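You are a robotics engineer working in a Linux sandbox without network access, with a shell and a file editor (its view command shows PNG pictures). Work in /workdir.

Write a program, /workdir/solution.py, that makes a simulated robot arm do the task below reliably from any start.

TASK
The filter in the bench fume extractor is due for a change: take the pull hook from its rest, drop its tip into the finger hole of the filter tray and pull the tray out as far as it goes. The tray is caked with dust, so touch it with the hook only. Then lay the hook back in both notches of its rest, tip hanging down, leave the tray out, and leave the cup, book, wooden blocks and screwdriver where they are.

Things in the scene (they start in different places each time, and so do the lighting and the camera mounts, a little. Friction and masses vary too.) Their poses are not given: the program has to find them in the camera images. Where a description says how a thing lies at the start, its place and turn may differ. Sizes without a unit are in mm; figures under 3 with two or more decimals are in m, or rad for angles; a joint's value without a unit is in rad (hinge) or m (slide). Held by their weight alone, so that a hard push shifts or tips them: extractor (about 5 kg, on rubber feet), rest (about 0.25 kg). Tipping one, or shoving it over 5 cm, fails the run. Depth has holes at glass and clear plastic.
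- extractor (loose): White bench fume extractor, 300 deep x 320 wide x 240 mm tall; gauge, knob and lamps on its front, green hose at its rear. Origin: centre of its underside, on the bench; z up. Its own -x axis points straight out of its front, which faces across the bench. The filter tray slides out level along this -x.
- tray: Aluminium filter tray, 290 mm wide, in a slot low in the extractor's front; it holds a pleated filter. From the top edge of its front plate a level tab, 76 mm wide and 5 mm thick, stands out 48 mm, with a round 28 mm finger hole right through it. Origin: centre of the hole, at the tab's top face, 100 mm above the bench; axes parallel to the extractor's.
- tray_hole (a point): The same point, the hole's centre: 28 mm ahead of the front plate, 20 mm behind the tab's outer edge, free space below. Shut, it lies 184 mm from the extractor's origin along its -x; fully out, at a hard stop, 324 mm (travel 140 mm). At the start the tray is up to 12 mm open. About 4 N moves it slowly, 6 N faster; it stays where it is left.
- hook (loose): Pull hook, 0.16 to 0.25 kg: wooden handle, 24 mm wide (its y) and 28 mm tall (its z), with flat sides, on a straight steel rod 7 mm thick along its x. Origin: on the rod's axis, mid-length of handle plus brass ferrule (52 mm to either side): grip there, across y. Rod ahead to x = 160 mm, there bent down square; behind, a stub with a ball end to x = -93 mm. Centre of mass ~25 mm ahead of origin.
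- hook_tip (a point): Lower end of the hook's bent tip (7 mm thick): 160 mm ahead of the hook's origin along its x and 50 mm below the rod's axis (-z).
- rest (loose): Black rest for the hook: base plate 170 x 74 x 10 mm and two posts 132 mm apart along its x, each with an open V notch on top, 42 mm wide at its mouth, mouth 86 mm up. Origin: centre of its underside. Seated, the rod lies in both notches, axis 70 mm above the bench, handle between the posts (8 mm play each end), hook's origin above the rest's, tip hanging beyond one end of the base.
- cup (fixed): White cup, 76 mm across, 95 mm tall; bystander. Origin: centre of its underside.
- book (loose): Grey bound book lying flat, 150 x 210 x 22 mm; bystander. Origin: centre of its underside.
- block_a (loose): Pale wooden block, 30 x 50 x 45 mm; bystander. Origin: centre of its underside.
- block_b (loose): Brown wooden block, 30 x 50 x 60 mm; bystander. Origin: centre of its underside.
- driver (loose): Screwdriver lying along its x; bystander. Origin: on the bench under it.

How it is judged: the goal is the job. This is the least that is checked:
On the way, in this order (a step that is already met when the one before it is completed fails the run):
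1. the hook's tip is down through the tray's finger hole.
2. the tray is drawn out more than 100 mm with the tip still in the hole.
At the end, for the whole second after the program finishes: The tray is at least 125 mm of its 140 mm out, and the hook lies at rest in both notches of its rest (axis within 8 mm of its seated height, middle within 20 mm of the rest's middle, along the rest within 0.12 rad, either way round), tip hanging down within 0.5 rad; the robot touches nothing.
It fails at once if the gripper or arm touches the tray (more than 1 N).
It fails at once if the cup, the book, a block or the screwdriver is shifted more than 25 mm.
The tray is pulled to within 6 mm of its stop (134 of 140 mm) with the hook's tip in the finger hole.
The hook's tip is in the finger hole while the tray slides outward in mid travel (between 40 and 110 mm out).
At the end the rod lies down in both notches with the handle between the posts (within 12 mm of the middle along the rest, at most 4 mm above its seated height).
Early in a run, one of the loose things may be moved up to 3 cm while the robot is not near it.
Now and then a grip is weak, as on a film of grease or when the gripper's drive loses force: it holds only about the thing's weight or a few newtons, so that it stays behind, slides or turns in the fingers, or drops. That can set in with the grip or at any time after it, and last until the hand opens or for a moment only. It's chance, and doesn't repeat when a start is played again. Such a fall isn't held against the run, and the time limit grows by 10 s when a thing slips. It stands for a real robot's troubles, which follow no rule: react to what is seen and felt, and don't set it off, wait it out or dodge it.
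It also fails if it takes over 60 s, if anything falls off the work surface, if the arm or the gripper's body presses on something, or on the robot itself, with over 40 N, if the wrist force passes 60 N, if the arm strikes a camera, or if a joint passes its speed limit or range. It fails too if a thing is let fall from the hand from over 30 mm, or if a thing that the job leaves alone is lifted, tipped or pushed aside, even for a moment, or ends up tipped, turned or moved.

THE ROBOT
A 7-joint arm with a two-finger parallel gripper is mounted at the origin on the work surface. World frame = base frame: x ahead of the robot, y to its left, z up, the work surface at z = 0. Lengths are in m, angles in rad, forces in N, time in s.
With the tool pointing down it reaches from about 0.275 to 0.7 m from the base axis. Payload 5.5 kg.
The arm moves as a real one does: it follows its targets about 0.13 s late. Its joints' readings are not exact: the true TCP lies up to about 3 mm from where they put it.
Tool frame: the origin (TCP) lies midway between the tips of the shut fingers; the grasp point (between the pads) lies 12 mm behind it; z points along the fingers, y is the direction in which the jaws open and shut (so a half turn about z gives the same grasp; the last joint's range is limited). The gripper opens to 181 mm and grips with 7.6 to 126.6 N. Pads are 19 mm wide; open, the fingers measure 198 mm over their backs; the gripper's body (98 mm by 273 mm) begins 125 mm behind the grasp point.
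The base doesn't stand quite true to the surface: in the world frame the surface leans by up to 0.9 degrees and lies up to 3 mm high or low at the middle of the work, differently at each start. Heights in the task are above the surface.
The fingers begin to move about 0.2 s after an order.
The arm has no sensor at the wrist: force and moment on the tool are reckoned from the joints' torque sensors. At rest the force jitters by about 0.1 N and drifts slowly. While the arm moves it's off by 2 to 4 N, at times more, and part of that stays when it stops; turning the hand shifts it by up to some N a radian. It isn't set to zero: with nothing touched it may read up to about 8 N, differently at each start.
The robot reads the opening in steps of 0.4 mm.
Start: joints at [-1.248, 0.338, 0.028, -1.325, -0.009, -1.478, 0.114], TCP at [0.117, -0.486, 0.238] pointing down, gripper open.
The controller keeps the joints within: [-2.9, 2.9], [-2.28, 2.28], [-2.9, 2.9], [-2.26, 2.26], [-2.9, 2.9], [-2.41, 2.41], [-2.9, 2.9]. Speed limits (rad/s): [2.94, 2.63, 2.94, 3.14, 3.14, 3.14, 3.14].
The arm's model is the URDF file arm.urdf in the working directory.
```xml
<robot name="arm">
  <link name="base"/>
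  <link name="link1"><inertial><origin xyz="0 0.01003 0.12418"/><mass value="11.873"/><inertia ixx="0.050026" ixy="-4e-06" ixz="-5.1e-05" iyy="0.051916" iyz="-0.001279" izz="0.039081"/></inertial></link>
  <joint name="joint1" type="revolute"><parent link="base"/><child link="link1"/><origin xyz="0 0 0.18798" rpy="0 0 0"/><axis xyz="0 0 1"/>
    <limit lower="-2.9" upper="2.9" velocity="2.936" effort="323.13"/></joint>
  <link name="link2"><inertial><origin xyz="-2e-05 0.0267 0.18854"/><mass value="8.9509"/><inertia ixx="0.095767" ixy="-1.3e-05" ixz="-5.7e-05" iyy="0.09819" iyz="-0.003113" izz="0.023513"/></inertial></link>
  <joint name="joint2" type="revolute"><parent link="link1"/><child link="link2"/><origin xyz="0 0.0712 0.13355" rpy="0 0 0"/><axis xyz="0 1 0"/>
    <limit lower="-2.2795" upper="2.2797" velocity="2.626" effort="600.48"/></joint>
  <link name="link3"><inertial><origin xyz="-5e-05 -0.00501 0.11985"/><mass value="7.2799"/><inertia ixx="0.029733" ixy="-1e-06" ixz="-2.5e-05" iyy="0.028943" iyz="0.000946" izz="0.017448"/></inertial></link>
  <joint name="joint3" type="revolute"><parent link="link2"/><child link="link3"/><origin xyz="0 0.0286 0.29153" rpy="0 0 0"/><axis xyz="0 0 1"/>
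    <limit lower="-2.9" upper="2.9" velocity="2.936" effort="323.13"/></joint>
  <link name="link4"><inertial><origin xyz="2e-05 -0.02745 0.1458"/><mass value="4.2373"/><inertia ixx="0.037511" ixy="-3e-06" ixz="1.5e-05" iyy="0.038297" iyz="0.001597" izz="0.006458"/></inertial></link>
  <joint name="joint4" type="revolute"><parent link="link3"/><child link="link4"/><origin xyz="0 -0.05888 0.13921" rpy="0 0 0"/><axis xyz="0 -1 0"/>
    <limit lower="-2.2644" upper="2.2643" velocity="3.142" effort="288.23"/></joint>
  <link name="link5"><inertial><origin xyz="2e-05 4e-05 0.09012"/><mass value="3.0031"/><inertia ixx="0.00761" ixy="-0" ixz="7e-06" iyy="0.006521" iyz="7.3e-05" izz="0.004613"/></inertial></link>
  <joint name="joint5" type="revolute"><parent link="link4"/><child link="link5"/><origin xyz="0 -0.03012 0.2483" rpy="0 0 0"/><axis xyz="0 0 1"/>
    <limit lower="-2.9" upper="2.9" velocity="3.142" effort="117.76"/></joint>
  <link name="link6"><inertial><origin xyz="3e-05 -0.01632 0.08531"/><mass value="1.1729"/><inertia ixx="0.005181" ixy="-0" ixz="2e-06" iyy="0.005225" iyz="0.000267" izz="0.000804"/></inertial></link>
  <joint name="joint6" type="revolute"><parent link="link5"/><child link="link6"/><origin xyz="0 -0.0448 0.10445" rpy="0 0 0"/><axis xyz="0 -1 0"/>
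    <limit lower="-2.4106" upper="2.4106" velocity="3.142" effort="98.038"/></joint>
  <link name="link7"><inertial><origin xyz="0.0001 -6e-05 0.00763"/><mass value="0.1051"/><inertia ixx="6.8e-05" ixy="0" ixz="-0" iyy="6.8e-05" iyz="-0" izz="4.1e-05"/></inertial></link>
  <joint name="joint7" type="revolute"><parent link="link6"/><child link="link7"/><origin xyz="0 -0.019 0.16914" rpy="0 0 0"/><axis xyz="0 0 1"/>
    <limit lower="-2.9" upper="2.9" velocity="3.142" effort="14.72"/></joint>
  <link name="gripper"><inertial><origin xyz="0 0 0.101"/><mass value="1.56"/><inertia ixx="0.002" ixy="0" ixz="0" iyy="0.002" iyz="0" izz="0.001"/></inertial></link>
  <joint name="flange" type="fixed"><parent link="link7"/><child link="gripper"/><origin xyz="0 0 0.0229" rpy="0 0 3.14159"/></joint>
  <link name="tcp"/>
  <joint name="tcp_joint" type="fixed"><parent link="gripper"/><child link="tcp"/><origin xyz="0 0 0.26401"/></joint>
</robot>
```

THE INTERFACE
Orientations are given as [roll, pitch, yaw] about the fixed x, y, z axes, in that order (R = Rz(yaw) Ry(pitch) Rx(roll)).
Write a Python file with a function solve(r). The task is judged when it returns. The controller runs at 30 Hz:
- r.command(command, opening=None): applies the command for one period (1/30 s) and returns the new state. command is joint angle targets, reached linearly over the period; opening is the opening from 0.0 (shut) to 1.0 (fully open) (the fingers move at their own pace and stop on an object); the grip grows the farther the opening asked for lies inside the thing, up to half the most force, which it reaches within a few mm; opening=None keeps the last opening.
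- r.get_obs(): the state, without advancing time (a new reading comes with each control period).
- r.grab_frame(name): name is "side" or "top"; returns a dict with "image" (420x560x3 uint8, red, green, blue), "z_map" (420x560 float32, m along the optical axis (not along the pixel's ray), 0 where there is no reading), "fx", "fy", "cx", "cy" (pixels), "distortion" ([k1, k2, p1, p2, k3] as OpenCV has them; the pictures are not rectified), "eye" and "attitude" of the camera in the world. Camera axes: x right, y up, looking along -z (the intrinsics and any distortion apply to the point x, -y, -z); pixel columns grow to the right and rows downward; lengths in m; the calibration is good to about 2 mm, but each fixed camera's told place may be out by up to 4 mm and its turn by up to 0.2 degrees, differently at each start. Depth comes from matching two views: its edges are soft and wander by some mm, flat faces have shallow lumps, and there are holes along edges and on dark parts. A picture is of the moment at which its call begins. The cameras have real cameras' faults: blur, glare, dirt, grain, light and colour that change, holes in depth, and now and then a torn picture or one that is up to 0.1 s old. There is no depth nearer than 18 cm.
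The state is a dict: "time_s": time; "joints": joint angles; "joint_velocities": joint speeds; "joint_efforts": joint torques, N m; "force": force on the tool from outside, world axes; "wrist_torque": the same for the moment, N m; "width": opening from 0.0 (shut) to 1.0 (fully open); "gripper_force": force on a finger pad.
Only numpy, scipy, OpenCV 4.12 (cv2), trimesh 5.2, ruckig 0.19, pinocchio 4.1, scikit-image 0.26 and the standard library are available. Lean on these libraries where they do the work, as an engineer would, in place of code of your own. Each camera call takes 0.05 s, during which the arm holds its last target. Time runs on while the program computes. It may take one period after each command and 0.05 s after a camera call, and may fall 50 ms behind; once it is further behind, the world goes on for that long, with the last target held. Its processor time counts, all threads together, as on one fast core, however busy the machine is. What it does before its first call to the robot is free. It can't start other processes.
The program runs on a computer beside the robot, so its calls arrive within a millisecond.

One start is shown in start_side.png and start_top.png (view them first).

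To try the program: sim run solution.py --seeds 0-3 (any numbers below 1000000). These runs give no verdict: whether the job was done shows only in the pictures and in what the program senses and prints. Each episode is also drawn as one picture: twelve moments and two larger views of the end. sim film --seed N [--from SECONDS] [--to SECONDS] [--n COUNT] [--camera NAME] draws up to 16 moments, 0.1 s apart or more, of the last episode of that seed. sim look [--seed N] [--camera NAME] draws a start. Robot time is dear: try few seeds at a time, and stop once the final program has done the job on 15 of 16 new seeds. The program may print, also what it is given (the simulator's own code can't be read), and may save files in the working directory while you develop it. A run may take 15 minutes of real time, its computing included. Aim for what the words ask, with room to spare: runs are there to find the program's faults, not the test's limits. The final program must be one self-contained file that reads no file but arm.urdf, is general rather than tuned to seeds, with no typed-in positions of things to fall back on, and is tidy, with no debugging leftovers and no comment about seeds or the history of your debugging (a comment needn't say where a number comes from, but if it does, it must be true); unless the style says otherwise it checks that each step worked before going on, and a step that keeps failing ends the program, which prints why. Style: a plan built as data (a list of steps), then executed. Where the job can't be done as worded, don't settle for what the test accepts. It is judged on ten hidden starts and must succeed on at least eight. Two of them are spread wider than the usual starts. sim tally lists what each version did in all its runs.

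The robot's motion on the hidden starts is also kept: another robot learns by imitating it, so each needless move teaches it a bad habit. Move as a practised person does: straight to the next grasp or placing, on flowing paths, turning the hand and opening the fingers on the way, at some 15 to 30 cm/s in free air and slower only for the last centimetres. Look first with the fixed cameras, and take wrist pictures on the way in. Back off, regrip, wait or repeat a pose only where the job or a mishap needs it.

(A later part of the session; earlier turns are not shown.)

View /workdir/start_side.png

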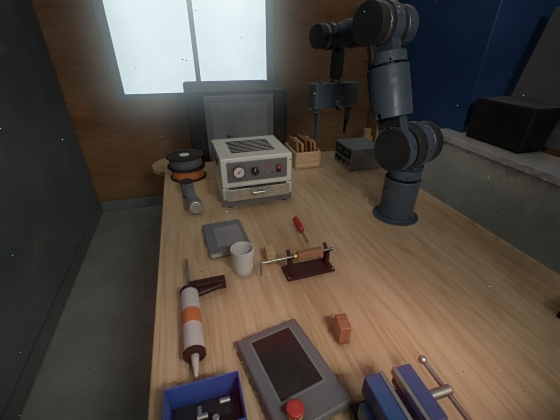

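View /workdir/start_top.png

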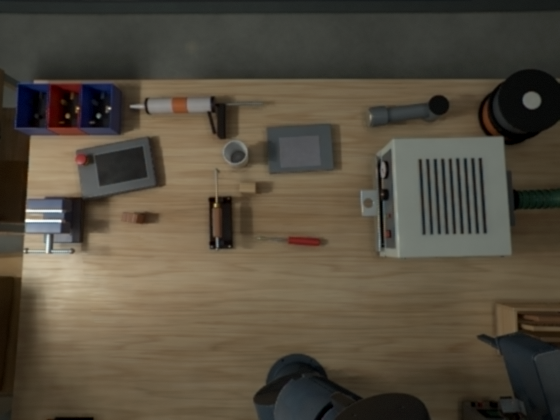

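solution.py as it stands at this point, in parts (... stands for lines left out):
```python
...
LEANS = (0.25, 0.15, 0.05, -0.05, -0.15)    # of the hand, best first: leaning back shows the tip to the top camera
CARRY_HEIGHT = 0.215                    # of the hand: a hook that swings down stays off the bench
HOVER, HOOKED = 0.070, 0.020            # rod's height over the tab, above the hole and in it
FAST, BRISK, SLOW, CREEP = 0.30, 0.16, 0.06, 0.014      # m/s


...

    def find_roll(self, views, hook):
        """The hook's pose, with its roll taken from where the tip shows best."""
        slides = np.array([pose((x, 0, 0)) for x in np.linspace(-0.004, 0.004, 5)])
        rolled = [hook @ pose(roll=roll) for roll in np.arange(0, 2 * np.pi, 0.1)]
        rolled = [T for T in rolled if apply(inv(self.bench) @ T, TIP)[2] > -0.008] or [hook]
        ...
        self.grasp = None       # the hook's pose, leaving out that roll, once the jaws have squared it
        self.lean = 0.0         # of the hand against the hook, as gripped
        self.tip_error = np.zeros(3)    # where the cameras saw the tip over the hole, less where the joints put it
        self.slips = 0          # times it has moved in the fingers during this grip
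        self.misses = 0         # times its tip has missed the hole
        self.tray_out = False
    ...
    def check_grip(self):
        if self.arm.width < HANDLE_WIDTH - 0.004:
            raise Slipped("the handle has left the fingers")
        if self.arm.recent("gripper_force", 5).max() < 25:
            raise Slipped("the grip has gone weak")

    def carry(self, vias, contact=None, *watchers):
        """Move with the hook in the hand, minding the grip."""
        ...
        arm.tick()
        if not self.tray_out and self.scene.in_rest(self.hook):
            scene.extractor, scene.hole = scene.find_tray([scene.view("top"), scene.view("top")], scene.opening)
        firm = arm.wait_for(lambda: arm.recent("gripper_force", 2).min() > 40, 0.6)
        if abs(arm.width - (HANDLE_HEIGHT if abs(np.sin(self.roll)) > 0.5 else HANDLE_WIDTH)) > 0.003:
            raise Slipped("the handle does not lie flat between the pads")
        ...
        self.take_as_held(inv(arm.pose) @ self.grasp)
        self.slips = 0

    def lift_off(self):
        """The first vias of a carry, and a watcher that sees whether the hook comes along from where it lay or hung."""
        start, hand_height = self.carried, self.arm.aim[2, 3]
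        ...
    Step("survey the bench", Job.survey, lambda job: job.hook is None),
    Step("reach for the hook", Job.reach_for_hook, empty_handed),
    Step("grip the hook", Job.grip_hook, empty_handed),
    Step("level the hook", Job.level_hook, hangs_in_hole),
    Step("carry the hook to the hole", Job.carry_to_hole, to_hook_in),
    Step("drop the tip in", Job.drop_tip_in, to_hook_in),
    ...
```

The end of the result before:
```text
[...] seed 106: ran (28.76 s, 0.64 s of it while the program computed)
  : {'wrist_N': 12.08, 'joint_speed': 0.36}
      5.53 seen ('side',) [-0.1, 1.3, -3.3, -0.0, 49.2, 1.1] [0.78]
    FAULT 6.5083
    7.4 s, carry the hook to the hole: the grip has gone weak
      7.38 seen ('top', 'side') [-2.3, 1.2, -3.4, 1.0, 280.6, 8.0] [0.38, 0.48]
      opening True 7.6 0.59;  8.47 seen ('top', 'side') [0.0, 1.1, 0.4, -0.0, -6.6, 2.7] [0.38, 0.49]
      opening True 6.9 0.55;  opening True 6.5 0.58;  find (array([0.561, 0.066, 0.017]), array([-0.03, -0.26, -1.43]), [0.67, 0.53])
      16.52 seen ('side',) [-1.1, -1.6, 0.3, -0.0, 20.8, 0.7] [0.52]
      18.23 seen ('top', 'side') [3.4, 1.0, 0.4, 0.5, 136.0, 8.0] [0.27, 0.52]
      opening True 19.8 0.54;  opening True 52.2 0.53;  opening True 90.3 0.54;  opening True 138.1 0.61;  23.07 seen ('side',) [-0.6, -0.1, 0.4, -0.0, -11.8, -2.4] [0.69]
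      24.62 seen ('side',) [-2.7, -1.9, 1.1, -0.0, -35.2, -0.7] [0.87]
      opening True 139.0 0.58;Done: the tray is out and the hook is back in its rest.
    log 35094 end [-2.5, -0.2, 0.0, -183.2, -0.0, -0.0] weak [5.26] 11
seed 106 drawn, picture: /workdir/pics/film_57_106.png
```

```bash
cd /workdir; cat > e11.py <<'E'
exec(open('ed.py').read())
rep('''        slides = np.array([pose((x, 0, 0))''','''        if norm(apply(inv(self.hole) @ hook, BEND) - 0.008 * UP) < 0.025:       # a tip down the hole doesn't show
            return pose(hook[:3, 3], 0, *rpy(hook)[1:])
        slides = np.array([pose((x, 0, 0))''')
rep('''            raise Slipped("the grip has gone weak")
''','''            self.in_doubt = True
            raise Failed("the grip has gone weak")
''')
rep("        self.slips = 0          # times","        self.in_doubt = False   # whether the grip has weakened since the hook was last looked at\n        self.slips = 0          # times")
rep('''    def lift_off(self):''','''    def recheck_hold(self):
        self.in_doubt = False
        if self.arm.state["gripper_force"] < FIRM:
            raise Slipped("the grip is too weak to go on")
        seen, (top, _) = self.see_held_hook("top", "side")
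        self.scene.follow_tray(top)
        self.allow_for_slip(seen, 0.009, 0.07)

    def lift_off(self):''')
rep('''    Step("level the hook"''','''    Step("see how the hook is held", Job.recheck_hold, lambda job: job.in_doubt),
    Step("level the hook"''')
rep('.max() < 25:','.max() < FIRM:');rep('.min() > 40, 0.6','.min() > FIRM, 0.6')
rep("FAST, BRISK","FIRM = 35                               # least pad force of a sound grip\nFAST, BRISK")
save()
E
python3 e11.py; awk 'length>120{print FILENAME": "FNR": "length}' solution.py; wc -l solution.py; sed -n '/^class Scene/,$p' solution.py | head -c 29000
```

```bash
cd /workdir; sleep 1; sed -n '/    def reach_for_hook/,$p' solution.py
```

```text
solution.py: 501: 124
solution.py: 503: 122
solution.py: 519: 132
solution.py: 585: 123
solution.py: 600: 122
solution.py: 631: 123
solution.py: 704: 121
solution.py: 735: 124
solution.py: 918: 121
solution.py: 1002: 123
solution.py: 1049: 121
solution.py: 1084: 132
solution.py: 1086: 129
solution.py: 1151: 126
solution.py: 1209: 121
solution.py: 1222: 124
solution.py: 1304: 121
1324 solution.py
class Scene:
    """What the cameras have found."""

    def __init__(self, robot):
        self.robot = robot
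        self.correction = {"top": np.eye(4), "side": np.eye(4)}     # to the cameras' told poses
        self.wood = {"top": None, "side": None}                     # the handle's hue in each camera
        self.bench = self.rest = self.extractor = self.hole = None
        self.heights = self.around = None                           # height maps: at the start, and around a stray hook

    def view(self, name):
        return View(name, self.robot.grab_frame(name), self.correction[name], self.wood[name])

    def views(self):
        return [self.view("top"), self.view("side")]

    @property
    def seat(self):
        return self.rest @ pose(SEAT_HEIGHT * UP)

    @property
    def opening(self):
        return -HOLE_SHUT - (inv(self.extractor) @ self.hole)[0, 3]

    def hole_at(self, opening):
        return self.hole @ pose((self.opening - opening, 0, 0))

    def survey(self):
        """Find everything, bring the two cameras into agreement, and return the hook's pose."""
        views = top, side = self.views()
        benches = [fit_bench(view) for view in views]
        self.heights = HeightMap(np.vstack([view.cloud(bench) for view, bench in zip(views, benches)]))
        self.around = self.heights
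        seat = self.heights.find_seat()
        box = self.heights.find_extractor(seat[:3, 3])
        seated = max(([fit_seated([view], bench @ T) for view, bench in zip(views, benches)]
                      for T in (seat, seat @ pose(yaw=np.pi))), key=lambda fits: fits[0][2] + fits[1][2])
        self.extractor = benches[0] @ box
        self.extractor, self.hole = self.find_tray([top], 0.006)

        side_box = benches[1] @ inv(benches[0]) @ self.extractor
        lid, _ = fit([side], lid_shape, side_box, (0.008, 0.006, 0, 0, 0, 0.005))
        side_hole = (-HOLE_SHUT - plate_opening(side, side_box), (inv(side_box) @ lid)[1, 3], TAB_HEIGHT)
        pairs = [(seated[0][0][:3, 3], seated[1][0][:3, 3], [0, 1]), (self.hole[:3, 3], apply(side_box, side_hole), [0, 1])]
        pairs = [pair for pair in pairs if norm(pair[0] - pair[1]) < 0.02]
        pairs += [(apply(benches[0], p), apply(benches[1], p), [2]) for p in ((0.2, 0, 0), (0.6, 0.4, 0), (0.6, -0.3, 0))]
        moves = reconcile(views, pairs)
        for view, move, (hook, _, _) in zip(views, moves, seated):
            look = view.look(hook_shape, hook)
            self.wood[view.name] = np.median(view.hue_at(hook, look.solid[:look.wooden])[0], axis=0)
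            self.correction[view.name] = move @ self.correction[view.name]
        self.bench, self.extractor, self.hole = (moves[0] @ T for T in (benches[0], self.extractor, self.hole))
        hook, self.rest = (blend(moves[0] @ seated[0][k], moves[1] @ seated[1][k]) for k in (0, 1))
        return hook

    def find_tray(self, tops, opening):
        """Poses of the extractor and the finger hole, allowing for a shift of a few cm since the last look."""
        depth_only = scorer(tops, lid_shape, self.extractor, edges=False)
        rough, _ = search(depth_only, self.extractor, (0.018, 0.018, 0, 0, 0, 0.04))
        extractor, _ = fit(tops, lid_shape, rough, (0.004, 0.004, 0, 0, 0, 0.015))
        x, y, z = tops[0].cloud(extractor).T        # the lid's rounded rim places it less well than the front face
        front = (np.abs(x + BOX_DEPTH / 2) < 0.02) & (np.abs(y) < 0.13) & ((np.abs(z - 0.128) < 0.012) | (np.abs(z - 0.215) < 0.01))
        if front.sum() > 30:
            extractor = extractor @ pose((np.median(x[front]) + BOX_DEPTH / 2, 0, 0))
        near = extractor @ pose((-HOLE_SHUT - opening, 0, TAB_HEIGHT))
        hole, _ = fit(tops, tab_shape, near, (0.006, 0.002, 0, 0, 0, 0), rounds=5)
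        if presence(tops, tab_shape, hole) < 0.2:
            raise Failed("the tray's tab is not in sight")
        beyond_shut = max(0.0, (inv(extractor) @ hole)[0, 3] + HOLE_SHUT)
        return extractor @ pose((beyond_shut, 0, 0)), hole

    def follow_tray(self, top):
        """Look for the tab along the tray's travel; returns whether it shows."""
        holes = np.array([self.hole_at(opening) for opening in np.arange(-0.005, TRAVEL + 0.01, 0.002)])
        rough = holes[scorer([top], tab_shape, self.hole, edges=False)(holes).argmax()]
        hole, _ = fit([top], tab_shape, rough, (0.002, 0, 0, 0, 0, 0), count=30, rounds=2)
        shows = presence([top], tab_shape, hole) > 0.25
        if shows:
            self.hole = hole
        return shows

    def follow_seated(self, side, hook):
        """The hook's pose in its rest, should the two have been moved; the rest's pose follows."""
        rough, _ = search(scorer([side], hook_shape, hook, edges=False), hook, (0.018, 0.018, 0, 0, 0, 0.08), count=200)
        moved, rest, rating = fit_seated([side], rough)
        if distance(moved, hook) < 0.004 or rating < fit_seated([side], hook)[2] - 0.05:
            return hook
        self.rest = rest
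        return moved

    def follow_rest(self, views):
        """Allow for the rest having been nudged."""
        self.rest, _ = fit(views, rest_shape, self.rest, (0.005, 0.005, 0, 0, 0, 0.03), caution=0.01)

    def find_roll(self, views, hook):
        """The hook's pose, with its roll taken from where the tip shows best."""
        if norm(apply(inv(self.hole) @ hook, BEND) - 0.008 * UP) < 0.025:       # a tip down the hole doesn't show
            return pose(hook[:3, 3], 0, *rpy(hook)[1:])
        slides = np.array([pose((x, 0, 0)) for x in np.linspace(-0.004, 0.004, 5)])
        rolled = [hook @ pose(roll=roll) for roll in np.arange(0, 2 * np.pi, 0.1)]
        rolled = [T for T in rolled if apply(inv(self.bench) @ T, TIP)[2] > -0.008] or [hook]
        return max(rolled, key=lambda T: scorer(views, tip_shape, T)(T @ slides).max())

    def in_rest(self, hook):
        off = inv(self.seat) @ hook
        return (np.abs(off[:3, 3] + 0.002 * UP) < (0.011, 0.008, 0.007)).all() and abs(off[0, 0]) > np.cos(0.1)

    def refine_hook(self, views, hook):
        """The hook's pose, roll included; in the rest, the notches give its height and pitch."""
        hook, _ = fit(views, hook_shape, hook, (0.003, 0.003, 0.002, 0, 0.02, 0.02), count=160)
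        if self.in_rest(hook):
            off = inv(self.seat) @ hook
            hook = self.seat @ pose((off[0, 3], off[1, 3] / 2, 0), yaw=np.pi * (off[0, 0] < 0))
        return self.find_roll(views, hook)

    def find_hook(self, views, near):
        """The best pose for a hook lost near a point, tried around every raised spot of the handle's colour."""
        clouds = [view.cloud(self.bench) for view in views]
        self.around = HeightMap(np.vstack([points[points[:, 2] < 0.12] for points in clouds]))
        spots = []
        for view, points in zip(views, clouds):
            pick = np.flatnonzero((points[:, 2] > 0.014) & (points[:, 2] < 0.16))
            pick = pick[(norm(points[pick, :2] - near[:2], axis=1) < 0.42) & (norm(points[pick, :2], axis=1) < 0.76)]
            spots.append(points[pick[view.like_wood(hue(view.image.reshape(-1, 3)[pick])) > 0.5]])
        wood = HeightMap(np.vstack(spots))
        spots = apply(self.bench, wood.points(cv2.erode(wood.band(0, 1), np.ones((2, 2)))) - 0.012 * UP)
        x, y, z = apply(inv(self.extractor), spots).T
        on_tray = (x > HOLE_TO_PLATE - HOLE_SHUT - self.opening - 0.015) & (np.abs(y) < BOX_WIDTH / 2 + 0.01) & (z < 0.095)
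        spots = spots[~on_tray][::1 + len(spots) // 250]
        guesses = [self.seat]
        for yaw in np.arange(0, 2 * np.pi, 0.2) if len(spots) else ():
            tries = np.array([pose(spot) for spot in spots]) @ np.array(
                [pose(pitch=pitch, yaw=yaw) for pitch in (0.0, -0.2, -0.42, 0.25)])[:, None]
            tries = tries.reshape(-1, 4, 4)
            guesses.append(tries[scorer(views, hook_shape, tries[len(spots) // 2], edges=False)(tries).argmax()])
        hook, _ = fit_any(views, hook_shape, guesses, (0.008, 0.004, 0.004, 0, 0.07, 0.07),
                          (0.004, 0.003, 0.003, 0, 0.03, 0.03), keep=5)
        return self.refine_hook(views, self.find_roll(views, hook))

    def clutter(self, hook, along):
        """How far other things stand up into the fingers' way at a place along a stray hook's handle."""
        level = inv(self.bench) @ hook
        fingers = np.array(list(itertools.product(along + np.linspace(-0.018, 0.012, 7), (-0.036, -0.029, 0.029, 0.036))))
        heights = self.around.sample(np.nan_to_num(self.around.height), level[None, :3, 3], fingers, rpy(level)[2])
        return float(np.clip(np.sort(heights[0])[-3] - max(level[2, 3] - PAD_DEPTH, 0.014), 0, 0.07))

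    def free_places(self, near):
        """Level poses on the bench with room to lay the hook down and grip it, the nearest and clearest first."""
        taken = cv2.medianBlur(self.heights.band(0.014, 1), 3)
        cells = self.heights.points(np.ones_like(taken))[:, :2]
        x, y = ((cells - self.extractor[:2, 3]) @ self.extractor[:2, :2]).T
        taken |= ((x > -HOLE_SHUT - self.opening - 0.06) & (np.abs(y) < BOX_WIDTH / 2 + 0.06)).reshape(taken.shape)
        centres = np.array(list(itertools.product(np.arange(0.16, 0.62, 0.02), np.arange(-0.4, 0.6, 0.02), [0])))
        centres = centres[np.abs(norm(centres, axis=1) - 0.48) < 0.14]
        footprint = np.mgrid[-0.16:0.2:0.01, -0.07:0.071:0.01].reshape(2, -1).T
        yaws = heading(near) + np.linspace(-1.2, 1.2, 9)
        cost = np.array([self.heights.sample(taken, centres, footprint, yaw).sum(1) * 0.1
                         + norm(centres[:, :2] - near[:2, 3], axis=1) + 0.1 * abs(yaw - heading(near)) for yaw in yaws])
        order = np.unravel_index(np.argsort(cost, axis=None)[:600], cost.shape)
        return [self.bench @ pose(centres[centre], yaw=yaws[turn]) for turn, centre in zip(*order)]


# ---------------------------------------------------------------- the arm

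@dataclass
class Via:
    """A point of a path: the hand's pose, the speed on the way to it, and how widely its corner is cut."""
    pose: np.ndarray
    speed: float
    radius: float = 0.0


class Arm:
    """Moves the hand along smooth paths. The hand's frame lies between the pads, z towards the wrist, y along the jaws."""
    LEVER = 0.14            # m of path that one radian of turn counts for
    ACCELERATION = 0.8

    def __init__(self):
        self.model = pin.buildModelFromUrdf("arm.urdf")
        self.data = self.model.createData()
        self.tcp = self.model.getFrameId("tcp")
        self.flip = 0.0     # half turn between the tool's frame and the hand's, which grips the same
        self.robot = self.state = self.target = self.opening = None
        self.history = deque(maxlen=20)
        self.idle_force = np.zeros(3)       # the last reading with nothing touched

    def connect(self, robot):
        self.robot, self.state = robot, robot.get_obs()
        self.target = np.array(self.state["joints"])
        self.history.append(self.state)

    @property
    def tool_to_hand(self):
        return pose((0, 0, -PAD_DEPTH), roll=np.pi, yaw=self.flip)

    def tool(self, joints):
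        pin.framesForwardKinematics(self.model, self.data, joints)
        return self.data.oMf[self.tcp].homogeneous

    @property
    def pose(self):
        return self.tool(np.array(self.robot.get_obs()["joints"])) @ self.tool_to_hand

    @property
    def aim(self):
        return self.tool(self.target) @ self.tool_to_hand

    @property
    def width(self):
        return self.state["width"] * MAX_OPENING

    def recent(self, key, count):
        return np.array([state[key] for state in self.history][-count:])

    def tick(self, joints=None):
        if joints is not None:
            self.target = joints
        self.state = self.robot.command(self.target, self.opening)
        self.history.append(self.state)

    def set_opening(self, width):
        self.opening = width / MAX_OPENING

    def wait_for(self, condition, seconds):
        for _ in range(round(seconds / DT)):
            if condition():
                break
            self.tick()
        return condition()

    def settle(self):
        """Let the arm catch up with its target."""
        self.wait_for(lambda: np.abs(self.state["joint_velocities"]).max() < 0.02, 0.4)

    def wrist_angle(self, T, flip):
        """Roughly where the last joint stands with the hand at T."""
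        return wrap(np.arctan2(T[1, 3], T[0, 3]) - heading(T) - flip)

    def path(self, vias):
        """Hand poses, one per period, through the vias with rounded corners and smooth speed."""
        nodes = np.array([np.r_[T[:3, 3], rpy(T)] for T in [self.aim] + [via.pose for via in vias]])
        bearing = np.arctan2(nodes[:, 1], nodes[:, 0]) - self.flip
        nodes[:, 5] = bearing - wrap(bearing - nodes[:, 5])         # turn the way the last joint can
        nodes[:, 3:] *= self.LEVER
        legs = np.diff(nodes, axis=0)
        points, limits = [nodes[:1]], [[0.0]]
        for via, corner, leg, speed in zip(vias, nodes[1:], [*legs[1:], 0 * legs[0]], [v.speed for v in vias[1:]] + [0]):
            start = points[-1][-1]
            back = (start - corner) * min(via.radius / (norm(start - corner) + 1e-9), 1)
            points.append(np.linspace(start, corner + back, 80)[1:])
            limits.append(np.full(79, via.speed))
            if via.radius:
                t = np.linspace(0, 1, 40)[1:, None]
                points.append(corner + (1 - t) ** 2 * back + t ** 2 * leg * min(via.radius / (norm(leg) + 1e-9), 0.7))
                limits.append(np.linspace(via.speed, speed, 39))
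        points, speed = np.vstack(points), np.concatenate(limits)
        keep = np.r_[True, norm(np.diff(points, axis=0), axis=1) > 1e-7]
        points, speed = points[keep], speed[keep]
        if len(points) < 3:
            return []
        steps = norm(np.diff(points, axis=0), axis=1)
        bend = norm(np.diff(np.diff(points, axis=0) / steps[:, None], axis=0), axis=1) / (steps[1:] + steps[:-1]) * 2
        speed[1:-1] = np.minimum(speed[1:-1], np.maximum(np.sqrt(self.ACCELERATION / (bend + 1e-9)), 0.03))
        speed[-1] = 0
        gain = 2 * self.ACCELERATION * np.r_[0, np.cumsum(steps)]
        starting = np.minimum.accumulate(speed ** 2 - gain) + gain
        stopping = np.minimum.accumulate((speed ** 2 + gain)[::-1])[::-1] - gain
        speed = np.sqrt(np.minimum(starting, stopping).clip(0))
        times = np.r_[0, np.cumsum(2 * steps / (speed[1:] + speed[:-1]))]
        ticks = np.arange(-DT, times[-1] + 3 * DT, DT)
        smooth = gaussian_filter1d([np.interp(ticks, times, c) for c in points.T], 1.2, mode="nearest", radius=2)
        return [pose(p[:3], *p[3:] / self.LEVER) for p in smooth.T[1:]]

    def joints_for(self, T, q, rounds):
        """Joints near q that put the hand at T, or None. The spare joint is eased to zero, which keeps the elbow up."""
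        goal, swivel = T @ inv(self.tool_to_hand), 0.95 * q[2]
        for _ in range(rounds):
            J = np.r_[pin.computeFrameJacobian(self.model, self.data, q, self.tcp, pin.LOCAL_WORLD_ALIGNED), np.eye(7)[2:3]]
            now = self.tool(q)
            error = np.r_[goal[:3, 3] - now[:3, 3], pin.log3(goal[:3, :3] @ now[:3, :3].T), swivel - q[2]]
            q = q + (J.T @ np.linalg.solve(J @ J.T + 1e-6 * np.eye(7), error)).clip(-0.4, 0.4)
        return q if norm(error) < 0.002 and (np.abs(q) < self.model.upperPositionLimit - 0.03).all() else None

    def reaches(self, T):
        """Whether the hand can be put at T, with the elbow neither nearly folded nor nearly stretched."""
        guess = np.array([np.arctan2(T[1, 3], T[0, 3]), 0.4, 0, -1.5, 0, -1.2, self.wrist_angle(T, self.flip)])
        q = self.joints_for(T, guess, 10)
        return q is not None and -2.2 < q[3] < -0.45

    def joint_path(self, vias):
        """Joint targets, one per period; None if the path leaves the arm's reach."""
        joints = [self.target]
        for T in self.path(vias):
            q = self.joints_for(T, joints[-1], 3)
            if q is None:
                return None
            periods = np.abs((q - joints[-1]) / (0.7 * DT * self.model.velocityLimit)).max()
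            joints += list(np.linspace(joints[-1], q, int(periods) + 2)[1:])
        return np.array(joints)

    def move(self, vias, contact=None, watch=None):
        """Follow a path. Stops dead, and returns True, once `contact()` holds; brakes if `watch()` raises."""
        joints = self.joint_path(vias)
        if joints is None:
            raise Failed("the path leaves the arm's reach")
        for k in range(1, len(joints)):
            self.tick(joints[k])
            if contact and contact():
                self.tick(np.array(self.state["joints"]))
                return True
            try:
                if watch:
                    watch()
            except Failed:
                for at in k + np.cumsum(np.linspace(1, 0, 7)[1:-1]):
                    self.tick(np.array([np.interp(at, np.arange(len(joints)), column) for column in joints.T]))
                self.settle()
                raise
        return False

    def feeler(self, direction, limit):
        """Test for a force along a direction that exceeds the present one by the limit."""
        base = self.recent("force", 3).mean(0)
        return lambda: (self.recent("force", 2).mean(0) - base) @ direction > limit

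    def jolt(self, direction, limit, reading="force"):
        """Whether the force (or moment) along a direction has risen by the limit within the last half second."""
        values = self.recent(reading, 16) @ direction
        return values[-1] - np.median(values) > limit

    def note_idle_force(self):
        self.idle_force = self.recent("force", 2).mean(0)

    def snagged(self):
        """Whether a load has come on that moving in free air does not account for."""
        forces = self.recent("force", 16)
        return min(norm(forces[-1] - base) for base in (np.median(forces, axis=0), self.idle_force)) > 12

    def touches(self, direction, limit, lever):
        """A jolt that also shows in the moment, as one does that acts at the given lever from the wrist."""
        moment = np.cross(lever, direction)
        return self.jolt(direction, limit) and self.jolt(unit(moment), 0.5 * limit * norm(moment), "wrist_torque")


# ---------------------------------------------------------------- the job

def once(condition, action):
    """A watcher that does the action the first time the condition holds."""
    pending = [action]

    def watch():
        if pending and condition():
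            pending.pop()()
    return watch


class Job:
    """The steps, and what they hand on to each other."""

    def __init__(self, robot, arm):
        self.arm, self.scene = arm, Scene(robot)
        self.hook = None        # where the hook lies, or was last picked up
        self.lost_at = None     # where the hand last parted from it
        self.held = None        # the hook's pose in the hand, leaving out its roll; None with the hand empty
        self.roll = 0.0         # the hook's roll in the hand: none, unless it was picked up off its side
        self.grasp = None       # the hook's pose, leaving out that roll, once the jaws have squared it
        self.lean = 0.0         # of the hand against the hook, as gripped
        self.tip_error = np.zeros(3)    # where the cameras saw the tip over the hole, less where the joints put it
        self.in_doubt = False   # whether the grip has weakened since the hook was last looked at
        self.slips = 0          # times it has moved in the fingers during this grip
        self.misses = 0         # times its tip has missed the hole
        self.tray_out = False

    # -- where the hook is

    @property
    def carried(self):
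        """The pose that the arm's target gives the hook in the hand."""
        return self.arm.aim @ self.held

    def hand_for(self, hook):
        return hook @ inv(self.held)

    def via(self, hook, speed, radius=0.0):
        return Via(self.hand_for(hook), speed, radius)

    def hooked_pose(self, hole, height=HOOKED):
        """The hook's pose with its tip in line with the hole and its rod at a height above the tab."""
        return hole @ pose(height * UP - BEND)

    def in_hole(self, hook):
        bend, tip = apply(inv(self.scene.hole) @ hook, [BEND, TIP])
        if not (tip[2] < -0.005 and bend[2] > -0.01):
            return False
        return norm((tip + (bend - tip) * tip[2] / (tip[2] - bend[2]))[:2]) < HOLE_RADIUS + 0.008

    def check_grip(self):
        if self.arm.width < HANDLE_WIDTH - 0.004:
            raise Slipped("the handle has left the fingers")
        if self.arm.recent("gripper_force", 5).max() < FIRM:
            self.in_doubt = True
            raise Failed("the grip has gone weak")

    def carry(self, vias, contact=None, *watchers):
        """Move with the hook in the hand, minding the grip."""
        def watch():
            for watcher in (self.check_grip, *watchers):
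                watcher()
        return self.arm.move(vias, contact, watch)

    def see_held_hook(self, *cameras):
        """Look at the hook in the hand; returns its pose in the hand, and the views."""
        hand = self.arm.pose
        views = [self.scene.view(name) for name in cameras]
        shape = partial(hook_shape, roll=self.roll)
        narrow = (0.004, 0.003, 0.003, 0, 0.03, 0.006)
        seen, rating = fit(views, shape, hand @ self.held, narrow, caution=0.02)
        lowest = self.lean - 0.45 * bool(self.misses)     # only a push from below turns the tip up
        slid = pose((0.015 if self.arm.width > 0.02 else 0.07, 0, -0.004))      # a narrow grip is on the stub
        guesses = [hand @ pose(pitch=pitch) @ slid for pitch in np.arange(lowest, 2.1, 0.16)]
        other, other_rating = fit_any(views, shape, guesses, (0.028, 0.001, 0.006, 0, 0.07, 0), narrow, keep=2)
        return inv(hand) @ (other if other_rating > rating + 0.14 else seen), views

    def has_moved(self, seen, slide, turn):
        off = inv(self.held) @ seen
        return abs(pitch_of(off)) > turn or np.hypot(off[0, 3], 0.8 * off[2, 3]) > slide

    def take_as_held(self, seen):
        """The jaws leave the hook free only to slide and turn in the plane between them."""
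        self.held = pose(seen[:3, 3] * (1, 0, 1), pitch=pitch_of(seen))

    def allow_for_slip(self, seen, slide, turn):
        """Go on with a hook that has moved a little, unless it keeps moving; returns whether it has moved."""
        if not self.has_moved(seen, slide, turn):
            return False
        self.take_as_held(seen)
        self.slips += 1
        x, _, z = inv(self.held)[:3, 3]
        if self.slips > 2 or abs(pitch_of(self.held) - self.lean) > 0.35 or abs(x) > 0.03 or abs(z) > 0.016:
            raise Slipped("the hook has moved in the fingers")
        return True

    # -- the plan's steps

    def survey(self):
        self.hook = self.scene.survey()
        self.lost_at = self.hook[:3, 3]

    def plan_grasp(self):
        """The hand's pose for gripping the hook where it lies, leaning as far as the rest of the job allows."""
        arm, scene = self.arm, self.scene
        roll, pitch, yaw = rpy(self.hook)
        seated = self.scene.in_rest(self.hook)        # only there is there room to roll the hand
        self.roll = 0.0 if seated and abs(roll) < 1.15 else np.pi / 2 * round(roll / (np.pi / 2))
        lift = max(0.0, 0.021 - (inv(scene.bench) @ self.hook)[2, 3])       # keeps the fingertips off the bench
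        along = 0.0 if seated else min((0.0, 0.012, -0.012, 0.024, -0.028), key=lambda x: scene.clutter(self.hook, x))
        stations = [scene.seat, at_height(scene.seat, CARRY_HEIGHT)]
        if not self.tray_out:
            stations += [at_height(self.hooked_pose(scene.hole_at(opening)), z)
                         for opening in (-0.02, TRAVEL + 0.04) for z in (TAB_HEIGHT, CARRY_HEIGHT)]
        arm.flip = min((0.0, np.pi), key=lambda flip: max(abs(arm.wrist_angle(T, flip)) for T in [self.hook, *stations]))
        options = []
        for limit, lean in itertools.product((0.7, 0.5, 0.3) if seated else (0.0,), LEANS):
            grasp = pose(self.hook[:3, 3], np.clip(wrap(roll - self.roll), -limit, limit), pitch, yaw)
            lean = np.clip(lean, pitch - 0.3, pitch + 0.45)
            hand = grasp @ pose((along, 0, lift), pitch=-lean)
            faults = (10 * sum(not arm.reaches(T) for T in (hand, hand @ pose(0.14 * UP)))
                      + sum(not arm.reaches(T @ pose(pitch=-lean)) for T in stations))
            options.append((faults, grasp, lean, hand))
            if not faults:
                break
        _, self.grasp, self.lean, hand = min(options, key=lambda option: option[0])
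        return hand

    def reach_for_hook(self):
        arm, scene = self.arm, self.scene
        hand = self.plan_grasp()
        arm.set_opening(OPEN)
        if distance(arm.aim, hand) < 0.002:
            arm.wait_for(lambda: arm.width > OPEN - 0.012, 1.0)
            return
        far, seated = distance(arm.aim, hand) > 0.3, self.scene.in_rest(self.hook)

        def approach(hand):
            if seated:
                return [Via(hand @ pose(0.03 * UP), BRISK), Via(hand, 0.09)]
            tight = 0.016 + scene.clutter(self.hook, (inv(self.hook) @ hand)[0, 3])
            return [Via(hand @ pose((tight + 0.02) * UP), BRISK), Via(hand @ pose(tight * UP), SLOW), Via(hand, 0.018)]

        def look_again():
            hook = scene.follow_seated(scene.view("side"), self.hook)
            if hook is not self.hook:
                self.hook = hook
                raise Changed("the hook has been moved")

        vias = [Via(hand @ pose(0.14 * UP), FAST, 0.06), *approach(hand)]
        if distance(arm.aim, hand) < 0.12:
            vias[0] = Via(hand @ pose(0.07 * UP), BRISK, 0.03)
        if far:     # swing round the base and over the extractor's corner, and ease off for the second look
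            crest = at_height(blend(arm.aim, hand, 0.45), BOX_HEIGHT + 0.09)
            crest[:2, 3] *= max(1, 0.36 / norm(crest[:2, 3]))
            rise = at_height(blend(arm.aim, crest, 0.2), max(arm.aim[2, 3], BOX_HEIGHT + 0.06))
            vias[:1] = [Via(rise, FAST, 0.08), Via(crest, FAST, 0.3), vias[0], Via(hand @ pose(0.07 * UP), 0.12)]
        bump = partial(arm.jolt, UP, 9)
        try:
            bumped = arm.move(vias, bump, once(lambda: far and seated and distance(arm.aim, hand) < 0.08, look_again))
        except Changed:
            hand = self.plan_grasp()
            bumped = arm.move([Via(hand @ pose(0.045 * UP), BRISK, 0.01), *approach(hand)], bump)
        if bumped and distance(arm.pose, hand) > 0.008:
            arm.move([Via(arm.aim @ pose(0.085 * UP), BRISK)])
            raise Slipped("the fingers met something on the way to the handle")

    def grip_hook(self):
        """While the fingers close, look whether the extractor has been moved."""
        arm, scene = self.arm, self.scene
        arm.tick()
        arm.note_idle_force()
        arm.set_opening(0.0)
        arm.tick()
        if not self.tray_out and self.scene.in_rest(self.hook):
            scene.extractor, scene.hole = scene.find_tray([scene.view("top"), scene.view("top")], scene.opening)
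        firm = arm.wait_for(lambda: arm.recent("gripper_force", 2).min() > FIRM, 0.6)
        if abs(arm.width - (HANDLE_HEIGHT if abs(np.sin(self.roll)) > 0.5 else HANDLE_WIDTH)) > 0.003:
            raise Slipped("the handle does not lie flat between the pads")
        if not firm:
            raise Failed("the grip is weak")
        self.take_as_held(inv(arm.pose) @ self.grasp)
        self.slips = 0

    def recheck_hold(self):
        self.in_doubt = False
        if self.arm.state["gripper_force"] < FIRM:
            raise Slipped("the grip is too weak to go on")
        seen, (top, _) = self.see_held_hook("top", "side")
        self.scene.follow_tray(top)
        self.allow_for_slip(seen, 0.009, 0.07)

    def lift_off(self):
        """The first vias of a carry, and a watcher that sees whether the hook comes along from where it lay or hung."""
        start, hand_height = self.carried, self.arm.aim[2, 3]
        vias, lift = [], np.inf
        if self.in_hole(start):     # ease the tip off the hole's rim first
            start, lift = start @ pose((0.006, 0, 0)), 0.055
            vias = [self.via(start, SLOW, 0.005), self.via(raised(start, 0.04), 0.14), self.via(raised(start, lift), 0.09)]
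        elif distance(start, self.grasp) < 0.01:
            lift = 0.032
            vias = [self.via(raised(start, lift), 0.09)]
        vias.append(self.via(at_height(start, max(start[2, 3], CARRY_HEIGHT - 0.01)), FAST, 0.08))

        def glance():
            if self.has_moved(self.see_held_hook("side")[0], 0.016, 0.12):
                raise Slipped("the hook does not come
```

```text
    def reach_for_hook(self):
        arm, scene = self.arm, self.scene
        hand = self.plan_grasp()
        arm.set_opening(OPEN)
        if distance(arm.aim, hand) < 0.002:
            arm.wait_for(lambda: arm.width > OPEN - 0.012, 1.0)
            return
        far, seated = distance(arm.aim, hand) > 0.3, self.scene.in_rest(self.hook)

        def approach(hand):
            if seated:
                return [Via(hand @ pose(0.03 * UP), BRISK), Via(hand, 0.09)]
            tight = 0.016 + scene.clutter(self.hook, (inv(self.hook) @ hand)[0, 3])
            return [Via(hand @ pose((tight + 0.02) * UP), BRISK), Via(hand @ pose(tight * UP), SLOW), Via(hand, 0.018)]

        def look_again():
            hook = scene.follow_seated(scene.view("side"), self.hook)
            if hook is not self.hook:
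                self.hook = hook
                raise Changed("the hook has been moved")

        vias = [Via(hand @ pose(0.14 * UP), FAST, 0.06), *approach(hand)]
        if distance(arm.aim, hand) < 0.12:
            vias[0] = Via(hand @ pose(0.07 * UP), BRISK, 0.03)
        if far:     # swing round the base and over the extractor's corner, and ease off for the second look
            crest = at_height(blend(arm.aim, hand, 0.45), BOX_HEIGHT + 0.09)
            crest[:2, 3] *= max(1, 0.36 / norm(crest[:2, 3]))
            rise = at_height(blend(arm.aim, crest, 0.2), max(arm.aim[2, 3], BOX_HEIGHT + 0.06))
            vias[:1] = [Via(rise, FAST, 0.08), Via(crest, FAST, 0.3), vias[0], Via(hand @ pose(0.07 * UP), 0.12)]
        bump = partial(arm.jolt, UP, 9)
        try:
            bumped = arm.move(vias, bump, once(lambda: far and seated and distance(arm.aim, hand) < 0.08, look_again))
        except Changed:
            hand = self.plan_grasp()
            bumped = arm.move([Via(hand @ pose(0.045 * UP), BRISK, 0.01), *approach(hand)], bump)
        if bumped and distance(arm.pose, hand) > 0.008:
            arm.move([Via(arm.aim @ pose(0.085 * UP), BRISK)])
            raise Slipped("the fingers met something on the way to the handle")

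    def grip_hook(self):
        """While the fingers close, look whether the extractor has been moved."""
        arm, scene = self.arm, self.scene
        arm.tick()
        arm.note_idle_force()
        arm.set_opening(0.0)
        arm.tick()
        if not self.tray_out and self.scene.in_rest(self.hook):
            scene.extractor, scene.hole = scene.find_tray([scene.view("top"), scene.view("top")], scene.opening)
        firm = arm.wait_for(lambda: arm.recent("gripper_force", 2).min() > FIRM, 0.6)
        if abs(arm.width - (HANDLE_HEIGHT if abs(np.sin(self.roll)) > 0.5 else HANDLE_WIDTH)) > 0.003:
            raise Slipped("the handle does not lie flat between the pads")
        if not firm:
            raise Failed("the grip is weak")
        self.take_as_held(inv(arm.pose) @ self.grasp)
        self.slips = 0

    def recheck_hold(self):
        self.in_doubt = False
        if self.arm.state["gripper_force"] < FIRM:
            raise Slipped("the grip is too weak to go on")
        seen, (top, _) = self.see_held_hook("top", "side")
        self.scene.follow_tray(top)
        self.allow_for_slip(seen, 0.009, 0.07)

    def lift_off(self):
        """The first vias of a carry, and a watcher that sees whether the hook comes along from where it lay or hung."""
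        start, hand_height = self.carried, self.arm.aim[2, 3]
        vias, lift = [], np.inf
        if self.in_hole(start):     # ease the tip off the hole's rim first
            start, lift = start @ pose((0.006, 0, 0)), 0.055
            vias = [self.via(start, SLOW, 0.005), self.via(raised(start, 0.04), 0.14), self.via(raised(start, lift), 0.09)]
        elif distance(start, self.grasp) < 0.01:
            lift = 0.032
            vias = [self.via(raised(start, lift), 0.09)]
        vias.append(self.via(at_height(start, max(start[2, 3], CARRY_HEIGHT - 0.01)), FAST, 0.08))

        def glance():
            if self.has_moved(self.see_held_hook("side")[0], 0.016, 0.12):
                raise Slipped("the hook does not come along as it was gripped")

        return vias, once(lambda: self.arm.aim[2, 3] > hand_height + lift - 0.002, glance)

    def check_free(self):
        if self.arm.snagged():
            raise Slipped("the hook has caught on something")

    def level_hook(self):
        """Raise the handle of a hook that hangs in the hole."""
        hooked = self.hooked_pose(self.scene.hole)
        self.carry([self.via(raised(blend(self.carried, hooked), 0.004), 0.1, 0.02), self.via(hooked, 0.1)])

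    def carry_to_hole(self):
        arm = self.arm
        hover = self.hooked_pose(self.scene.hole, HOVER)
        if distance(self.carried, hover) < 0.04:
            self.carry([self.via(hover, 0.1)])
        else:
            vias, glance = self.lift_off()
            vias += [self.via(at_height(hover @ pose((-0.06, 0, 0)), CARRY_HEIGHT - 0.01), FAST, 0.07),
                     self.via(hover, BRISK)]
            self.carry(vias, None, self.check_free, glance)
        arm.settle()
        arm.note_idle_force()

    def drop_tip_in(self):
        """Look at the tip over the hole, and lower it along a corrected line."""
        arm, scene = self.arm, self.scene
        seen, (top, _) = self.see_held_hook("top", "side")
        slipped = self.allow_for_slip(seen, 0.009, 0.09)
        with contextlib.suppress(Failed):       # if the hand hides the tab, the earlier sighting stands
            extractor, hole = scene.find_tray([top], scene.opening)
            if distance(extractor, scene.extractor) > 0.007 or distance(hole, scene.hole) > 0.011:
                scene.extractor, scene.hole = extractor, hole
            elif self.misses:
                scene.hole = blend(scene.hole, hole)
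        tip = apply(arm.pose @ seen, TIP)
        self.tip_error = (tip - apply(arm.pose @ self.held, TIP)) * (1, 1, 0)
        hooked = pose(-self.tip_error) @ self.hooked_pose(scene.hole) @ pose(((0, -0.005, 0.005)[self.misses % 3], 0, 0))
        above = raised(hooked, HOVER - HOOKED - 0.01)
        vias = [self.via(above, 0.08, 0.005), self.via(raised(hooked, 0.02), 0.045), self.via(hooked, 0.09)]
        if slipped and apply(inv(scene.hole), tip)[2] < 0.004:      # the tip has sunk: bring it round the tab's edge
            clear = pose(-0.04 * hooked[:3, 0])
            vias[:0] = [Via(clear @ arm.aim, 0.1, 0.01), self.via(clear @ raised(above, 0.012), BRISK, 0.015)]

        def on_tab():
            pushed = arm.touches(UP, 3.5, apply(hooked, TIP) - hooked[:3, 3]) or arm.jolt(UP, 6)
            return pushed and -0.012 < apply(inv(scene.hole) @ arm.pose @ self.held, TIP)[2] < 0.007

        if self.carry(vias, on_tab):
            self.misses += 1
            raise Failed("the tip landed on the tab")

    def pull_tray(self):
        """Draw the tray out until its stop is felt, glancing on the way to see that it follows."""
        arm, scene = self.arm, self.scene
        start, opening, outward = arm.aim, scene.opening, -scene.extractor[:3, 0]
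        play = HOLE_RADIUS - ROD_RADIUS
        slack = np.clip(play + apply(inv(scene.hole) @ pose(self.tip_error) @ self.carried, TIP)[0], 0, 2 * play)
        stroke = np.clip(TRAVEL - opening, 0, TRAVEL) + slack

        def pulled():
            return (arm.pose[:3, 3] - start[:3, 3]) @ outward

        def glance():
            expected = opening + pulled() - slack
            if scene.follow_tray(scene.view("top")) and scene.opening < expected - (0.011 if self.slips else 0.018):
                raise Changed("the tray does not follow the hand")

        def at_stop():
            due = pulled() > max(stroke - 0.015, slack + 0.006)
            return arm.touches(-outward, 4.5 if due else 14, -0.26 * UP)

        legs = ((min(slack + 0.003, stroke - 0.013), 0.05), (stroke - 0.013, 0.11), (stroke - 0.006, 0.04), (stroke + 0.018, CREEP))
        vias = [Via(pose(max(way, 0) * outward) @ start, speed) for way, speed in legs]
        glances = [once(lambda way=way: pulled() > way, glance) for way in ((0.02, 0.05, 0.09) if self.slips else (0.042, 0.09))]
        stopped = False
        with contextlib.suppress(Changed):
            stopped = self.carry(vias, at_stop, *glances)
        if not scene.follow_tray(scene.view("top")) and stopped:
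            scene.hole = scene.hole_at(min(opening + pulled() - slack, TRAVEL))
        self.tray_out = scene.opening > TRAVEL - (0.012 if stopped else 0.003)
        if not stopped or not self.tray_out:
            arm.settle()
            self.allow_for_slip(self.see_held_hook("top", "side")[0], 0.009, 0.09)
        if not self.tray_out:
            raise Failed(f"the tray is only {1000 * scene.opening:.0f} mm out")

    def seat_pose(self):
        """Where to put the hook in the rest; one that is on its side is turned as far upright as the hand can."""
        for limit in (0.75, 0.6, 0.45):
            seat = self.scene.seat @ pose(roll=-np.clip(self.roll, -limit, limit))
            if not self.roll or self.arm.reaches(self.hand_for(at_height(seat, CARRY_HEIGHT))):
                break
        return seat

    def lay_hook_in_rest(self):
        """Unhook, carry the hook over the rest, glance at how it is held, and lower it into the notches."""
        arm, seat = self.arm, self.seat_pose()
        over = at_height(seat, CARRY_HEIGHT - 0.035)

        def height():
            return (arm.pose @ self.held)[2, 3] - seat[2, 3]

        def descent():
            return [self.via(raised(seat, 0.06), 0.25, 0.03), self.via(raised(seat, 0.022), BRISK),
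                    self.via(raised(seat, 0.007), SLOW), self.via(raised(seat, 0.001), CREEP)]

        def landed():
            return height() < 0.05 and distance(self.carried, seat) < 0.06 and arm.jolt(UP, 6)

        def glance():
            if self.has_moved(self.see_held_hook("side")[0], 0.007, 0.045):
                raise Changed("the hook seems to have moved in the fingers")

        vias, lift_glance = self.lift_off()
        vias += [self.via(at_height(seat, CARRY_HEIGHT), FAST, 0.032), self.via(over, 0.08)]
        try:
            early = self.carry(vias + descent(), landed, self.check_free, lift_glance,
                               once(lambda: distance(self.carried, over) < 0.005, glance))
        except Changed:
            self.allow_for_slip(self.see_held_hook("side")[0], 0.005, 0.035)
            early = self.carry(descent(), landed)
        if early and height() > 0.009:
            raise Failed("the hook met the rest too early")

    def let_go(self):
        arm = self.arm
        width = arm.width
        arm.set_opening(OPEN)
        arm.wait_for(lambda: arm.width > min(max(width, HANDLE_WIDTH) + 0.012, OPEN - 0.002), 1.0)
        self.held, self.lost_at = None, arm.aim[:3, 3]
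        arm.move([Via(arm.aim @ pose(0.085 * UP), 0.2)])
        arm.settle()

    def check_result(self):
        scene = self.scene
        views = scene.views()
        scene.follow_rest(views)
        self.hook = scene.refine_hook(views, scene.seat)
        if presence(views, hook_shape, self.hook) < 0.5 or not self.scene.in_rest(self.hook) or abs(rpy(self.hook)[0]) > 0.35:
            raise Slipped("the hook does not lie in both notches with its tip down")
        if scene.follow_tray(views[0]) and scene.opening < TRAVEL - 0.012:
            self.tray_out = False
        if not self.tray_out:
            raise Failed("the tray is not out yet")

    # -- the recovery's steps

    def put_hook_down(self):
        """Give a badly held hook something to lie on, so that it can be gripped anew."""
        arm, scene = self.arm, self.scene
        arm.settle()
        hook = self.look_at_slipped_hook()
        if hook is None:
            return
        from_seat = inv(scene.seat) @ hook
        if self.in_hole(hook):      # the rod rests on the tab's edge while the handle goes down to the bench
            edge = scene.hole @ pose((-HOLE_TO_EDGE, 0, ROD_RADIUS))
            along = pose(apply(inv(hook), edge[:3, 3]) * (-1, 0, 0))
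            self.lower_through([edge @ pose(pitch=pitch) @ along for pitch in np.linspace(-0.1, -0.4, 5)])
        elif (np.abs(from_seat[:3, 3]) < (0.03, 0.012, 0.055)).all() and abs(pitch_of(from_seat)) < 0.8:
            place = scene.seat @ pose((np.clip(from_seat[0, 3], -0.003, 0.003), 0, 0.004))
            self.lower_through([blend(hook, place, 0.7), place])
        else:
            self.lay_on_bench(hook)

    def look_at_slipped_hook(self):
        """The hook's pose, or None if it has left the hand."""
        if self.arm.width < 0.003 or self.arm.recent("gripper_force", 3).max() < 0.2:
            return None
        seen, (top, _) = self.see_held_hook("top", "side")
        self.scene.follow_tray(top)
        self.take_as_held(seen)
        return self.arm.pose @ self.held

    def lower_through(self, hooks, most_lean=0.5):
        """Lead the hook through poses, letting it turn in the fingers where the hand can lean no farther."""
        arm = self.arm
        floor = apply(self.scene.bench, arm.aim[:3, 3] * (1, 1, 0))[2] + 0.024
        for lean in (most_lean, most_lean / 2, 0.0):
            hands = []
            for hand in map(self.hand_for, hooks):
                pitch = pitch_of(pose(yaw=-heading(hand)) @ hand)
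                hand = pose(hand[:3, 3], 0, np.clip(pitch, -lean, 0.2), heading(hand))
                hands.append(at_height(hand, max(hand[2, 3], floor)))
            vias = [Via(hand, 0.08, 0.015) for hand in hands[:-1]] + [Via(hands[-1], 0.02)]
            if arm.joint_path(vias) is not None:
                break
        arm.move(vias, arm.feeler(UP, 20))

    def lay_on_bench(self, hook):
        """Take the hook to a free place, stand it on its tip there, and lower the handle about the tip."""
        arm, scene = self.arm, self.scene
        lean = np.clip(pitch_of(self.held), 0.0, 0.5)
        hang = arm.aim[2, 3] - apply(hook, [BEND, TIP])[:, 2].min()
        height = max(arm.aim[2, 3], hang + 0.1)
        stations = [pose((x, 0, z), pitch=-lean) for x, z in ((0.08, height), (0.2, 0.17), (-0.05, 0.02))]
        place = next((T for T in scene.free_places(hook) if all(arm.reaches(T @ station) for station in stations)), None)
        if place is None:
            raise Failed("there is no room to put the hook down")
        by_tray = norm(apply(inv(scene.hole) @ hook, TIP)) < 0.1
        clear = pose(-0.05 * by_tray * scene.hole[:3, 0]) @ arm.aim
        arm.move([Via(clear, 0.1, 0.02), Via(at_height(clear, height), BRISK, 0.04), Via(place @ stations[0], 0.2)],
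                 lambda: arm.width < 0.003 or arm.snagged())
        arm.settle()
        hook = self.look_at_slipped_hook()
        if hook is None:
            return
        ends = apply(inv(place) @ hook, [BEND, TIP])
        touch = pose(place[:3, :3] @ (BEND[0] - ends[1, 0], 0, -ends[:, 2].min())) @ arm.aim
        arm.move([Via(raised(touch, 0.05), BRISK, 0.03), Via(raised(touch, 0.012), 0.1), Via(raised(touch, -0.004), CREEP)],
                 partial(arm.jolt, UP, 6))
        if distance(arm.aim, touch) > 0.025:
            raise Slipped("the hook met something above the bench")
        hook = self.carried
        foot = pose(apply(hook, TIP), yaw=heading(hook))
        arc = [foot @ pose(pitch=pitch) @ pose(-TIP) for pitch in np.linspace(pitch_of(inv(foot) @ hook), -0.02, 6)[1:]]
        arc.append(foot @ pose(pitch=-0.13) @ pose(-TIP))
        self.lower_through([at_height(T, min(T[2, 3], hook[2, 3])) for T in arc], lean)

    def find_hook(self):
        arm, scene = self.arm, self.scene

        def look():
            views = scene.views()
            scene.follow_rest(views)
            scene.follow_tray(views[0])
            hook = scene.find_hook(views, self.lost_at)
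            return hook, presence(views if self.scene.in_rest(hook) else views[:1], hook_shape, hook)

        hook, plainness = look()
        if plainness < 0.62:        # the arm is in the top camera's way
            bearing = np.arctan2(arm.aim[1, 3], arm.aim[0, 3])
            turn = 0.8 if bearing < 0.25 else -0.8
            aside = pose(yaw=bearing + turn) @ pose((0.36, 0, BOX_HEIGHT + 0.08), yaw=heading(arm.aim) - bearing)
            arm.move([Via(at_height(arm.aim, aside[2, 3]), FAST, 0.08), Via(aside, FAST)])
            hook, plainness = look()
        if plainness < 0.52:
            raise Slipped("the hook is not in sight")
        self.hook = hook


# ---------------------------------------------------------------- the plan

@dataclass
class Step:
    name: str
    action: Callable
    needed: Callable = lambda job: True


def empty_handed(job):
    return job.held is None


def to_pull(job):
    """The tray is not out yet and the hook is held tip down; one that lay on its side goes to the rest first."""
    return not job.tray_out and not job.roll


def to_hook_in(job):
    return to_pull(job) and not job.in_hole(job.carried)


def hangs_in_hole(job):
    return job.in_hole(job.carried) and rpy(job.carried)[1] < -0.12


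PLAN = [
    Step("survey the bench", Job.survey, lambda job: job.hook is None),
    Step("reach for the hook", Job.reach_for_hook, empty_handed),
    Step("grip the hook", Job.grip_hook, empty_handed),
    Step("see how the hook is held", Job.recheck_hold, lambda job: job.in_doubt),
    Step("level the hook", Job.level_hook, hangs_in_hole),
    Step("carry the hook to the hole", Job.carry_to_hole, to_hook_in),
    Step("drop the tip in", Job.drop_tip_in, to_hook_in),
    Step("pull the tray out", Job.pull_tray, to_pull),
    Step("lay the hook in its rest", Job.lay_hook_in_rest),
    Step("let go", Job.let_go),
    Step("check the result", Job.check_result),
]

RECOVERY = [
    Step("put the hook down", Job.put_hook_down, lambda job: not empty_handed(job)),
    Step("let go", Job.let_go, lambda job: job.arm.width < OPEN - 0.015),
    Step("find the hook", Job.find_hook),
]

TRIES = 4


def execute(job):
    """Run the steps that are needed. After a failure the plan is gone through again, after a slip the recovery first."""
    queue, failures = deque(PLAN), Counter()
    while queue:
        step = queue.popleft()
        try:
            if step.needed(job):
                step.action(job)
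        except Failed as why:
            failures[step.name] += 1
            print(f"{job.arm.state['time_s']:.1f} s, {step.name}: {why}")
            if failures[step.name] == TRIES:
                print(f"Giving up: '{step.name}' keeps failing.")
                return
            queue = deque(RECOVERY + PLAN if isinstance(why, Slipped) or step in RECOVERY else PLAN)
    print("Done: the tray is out and the hook is back in its rest.")


def solve(r):
    arm = Arm()
    arm.connect(r)
    execute(Job(r, arm))
```

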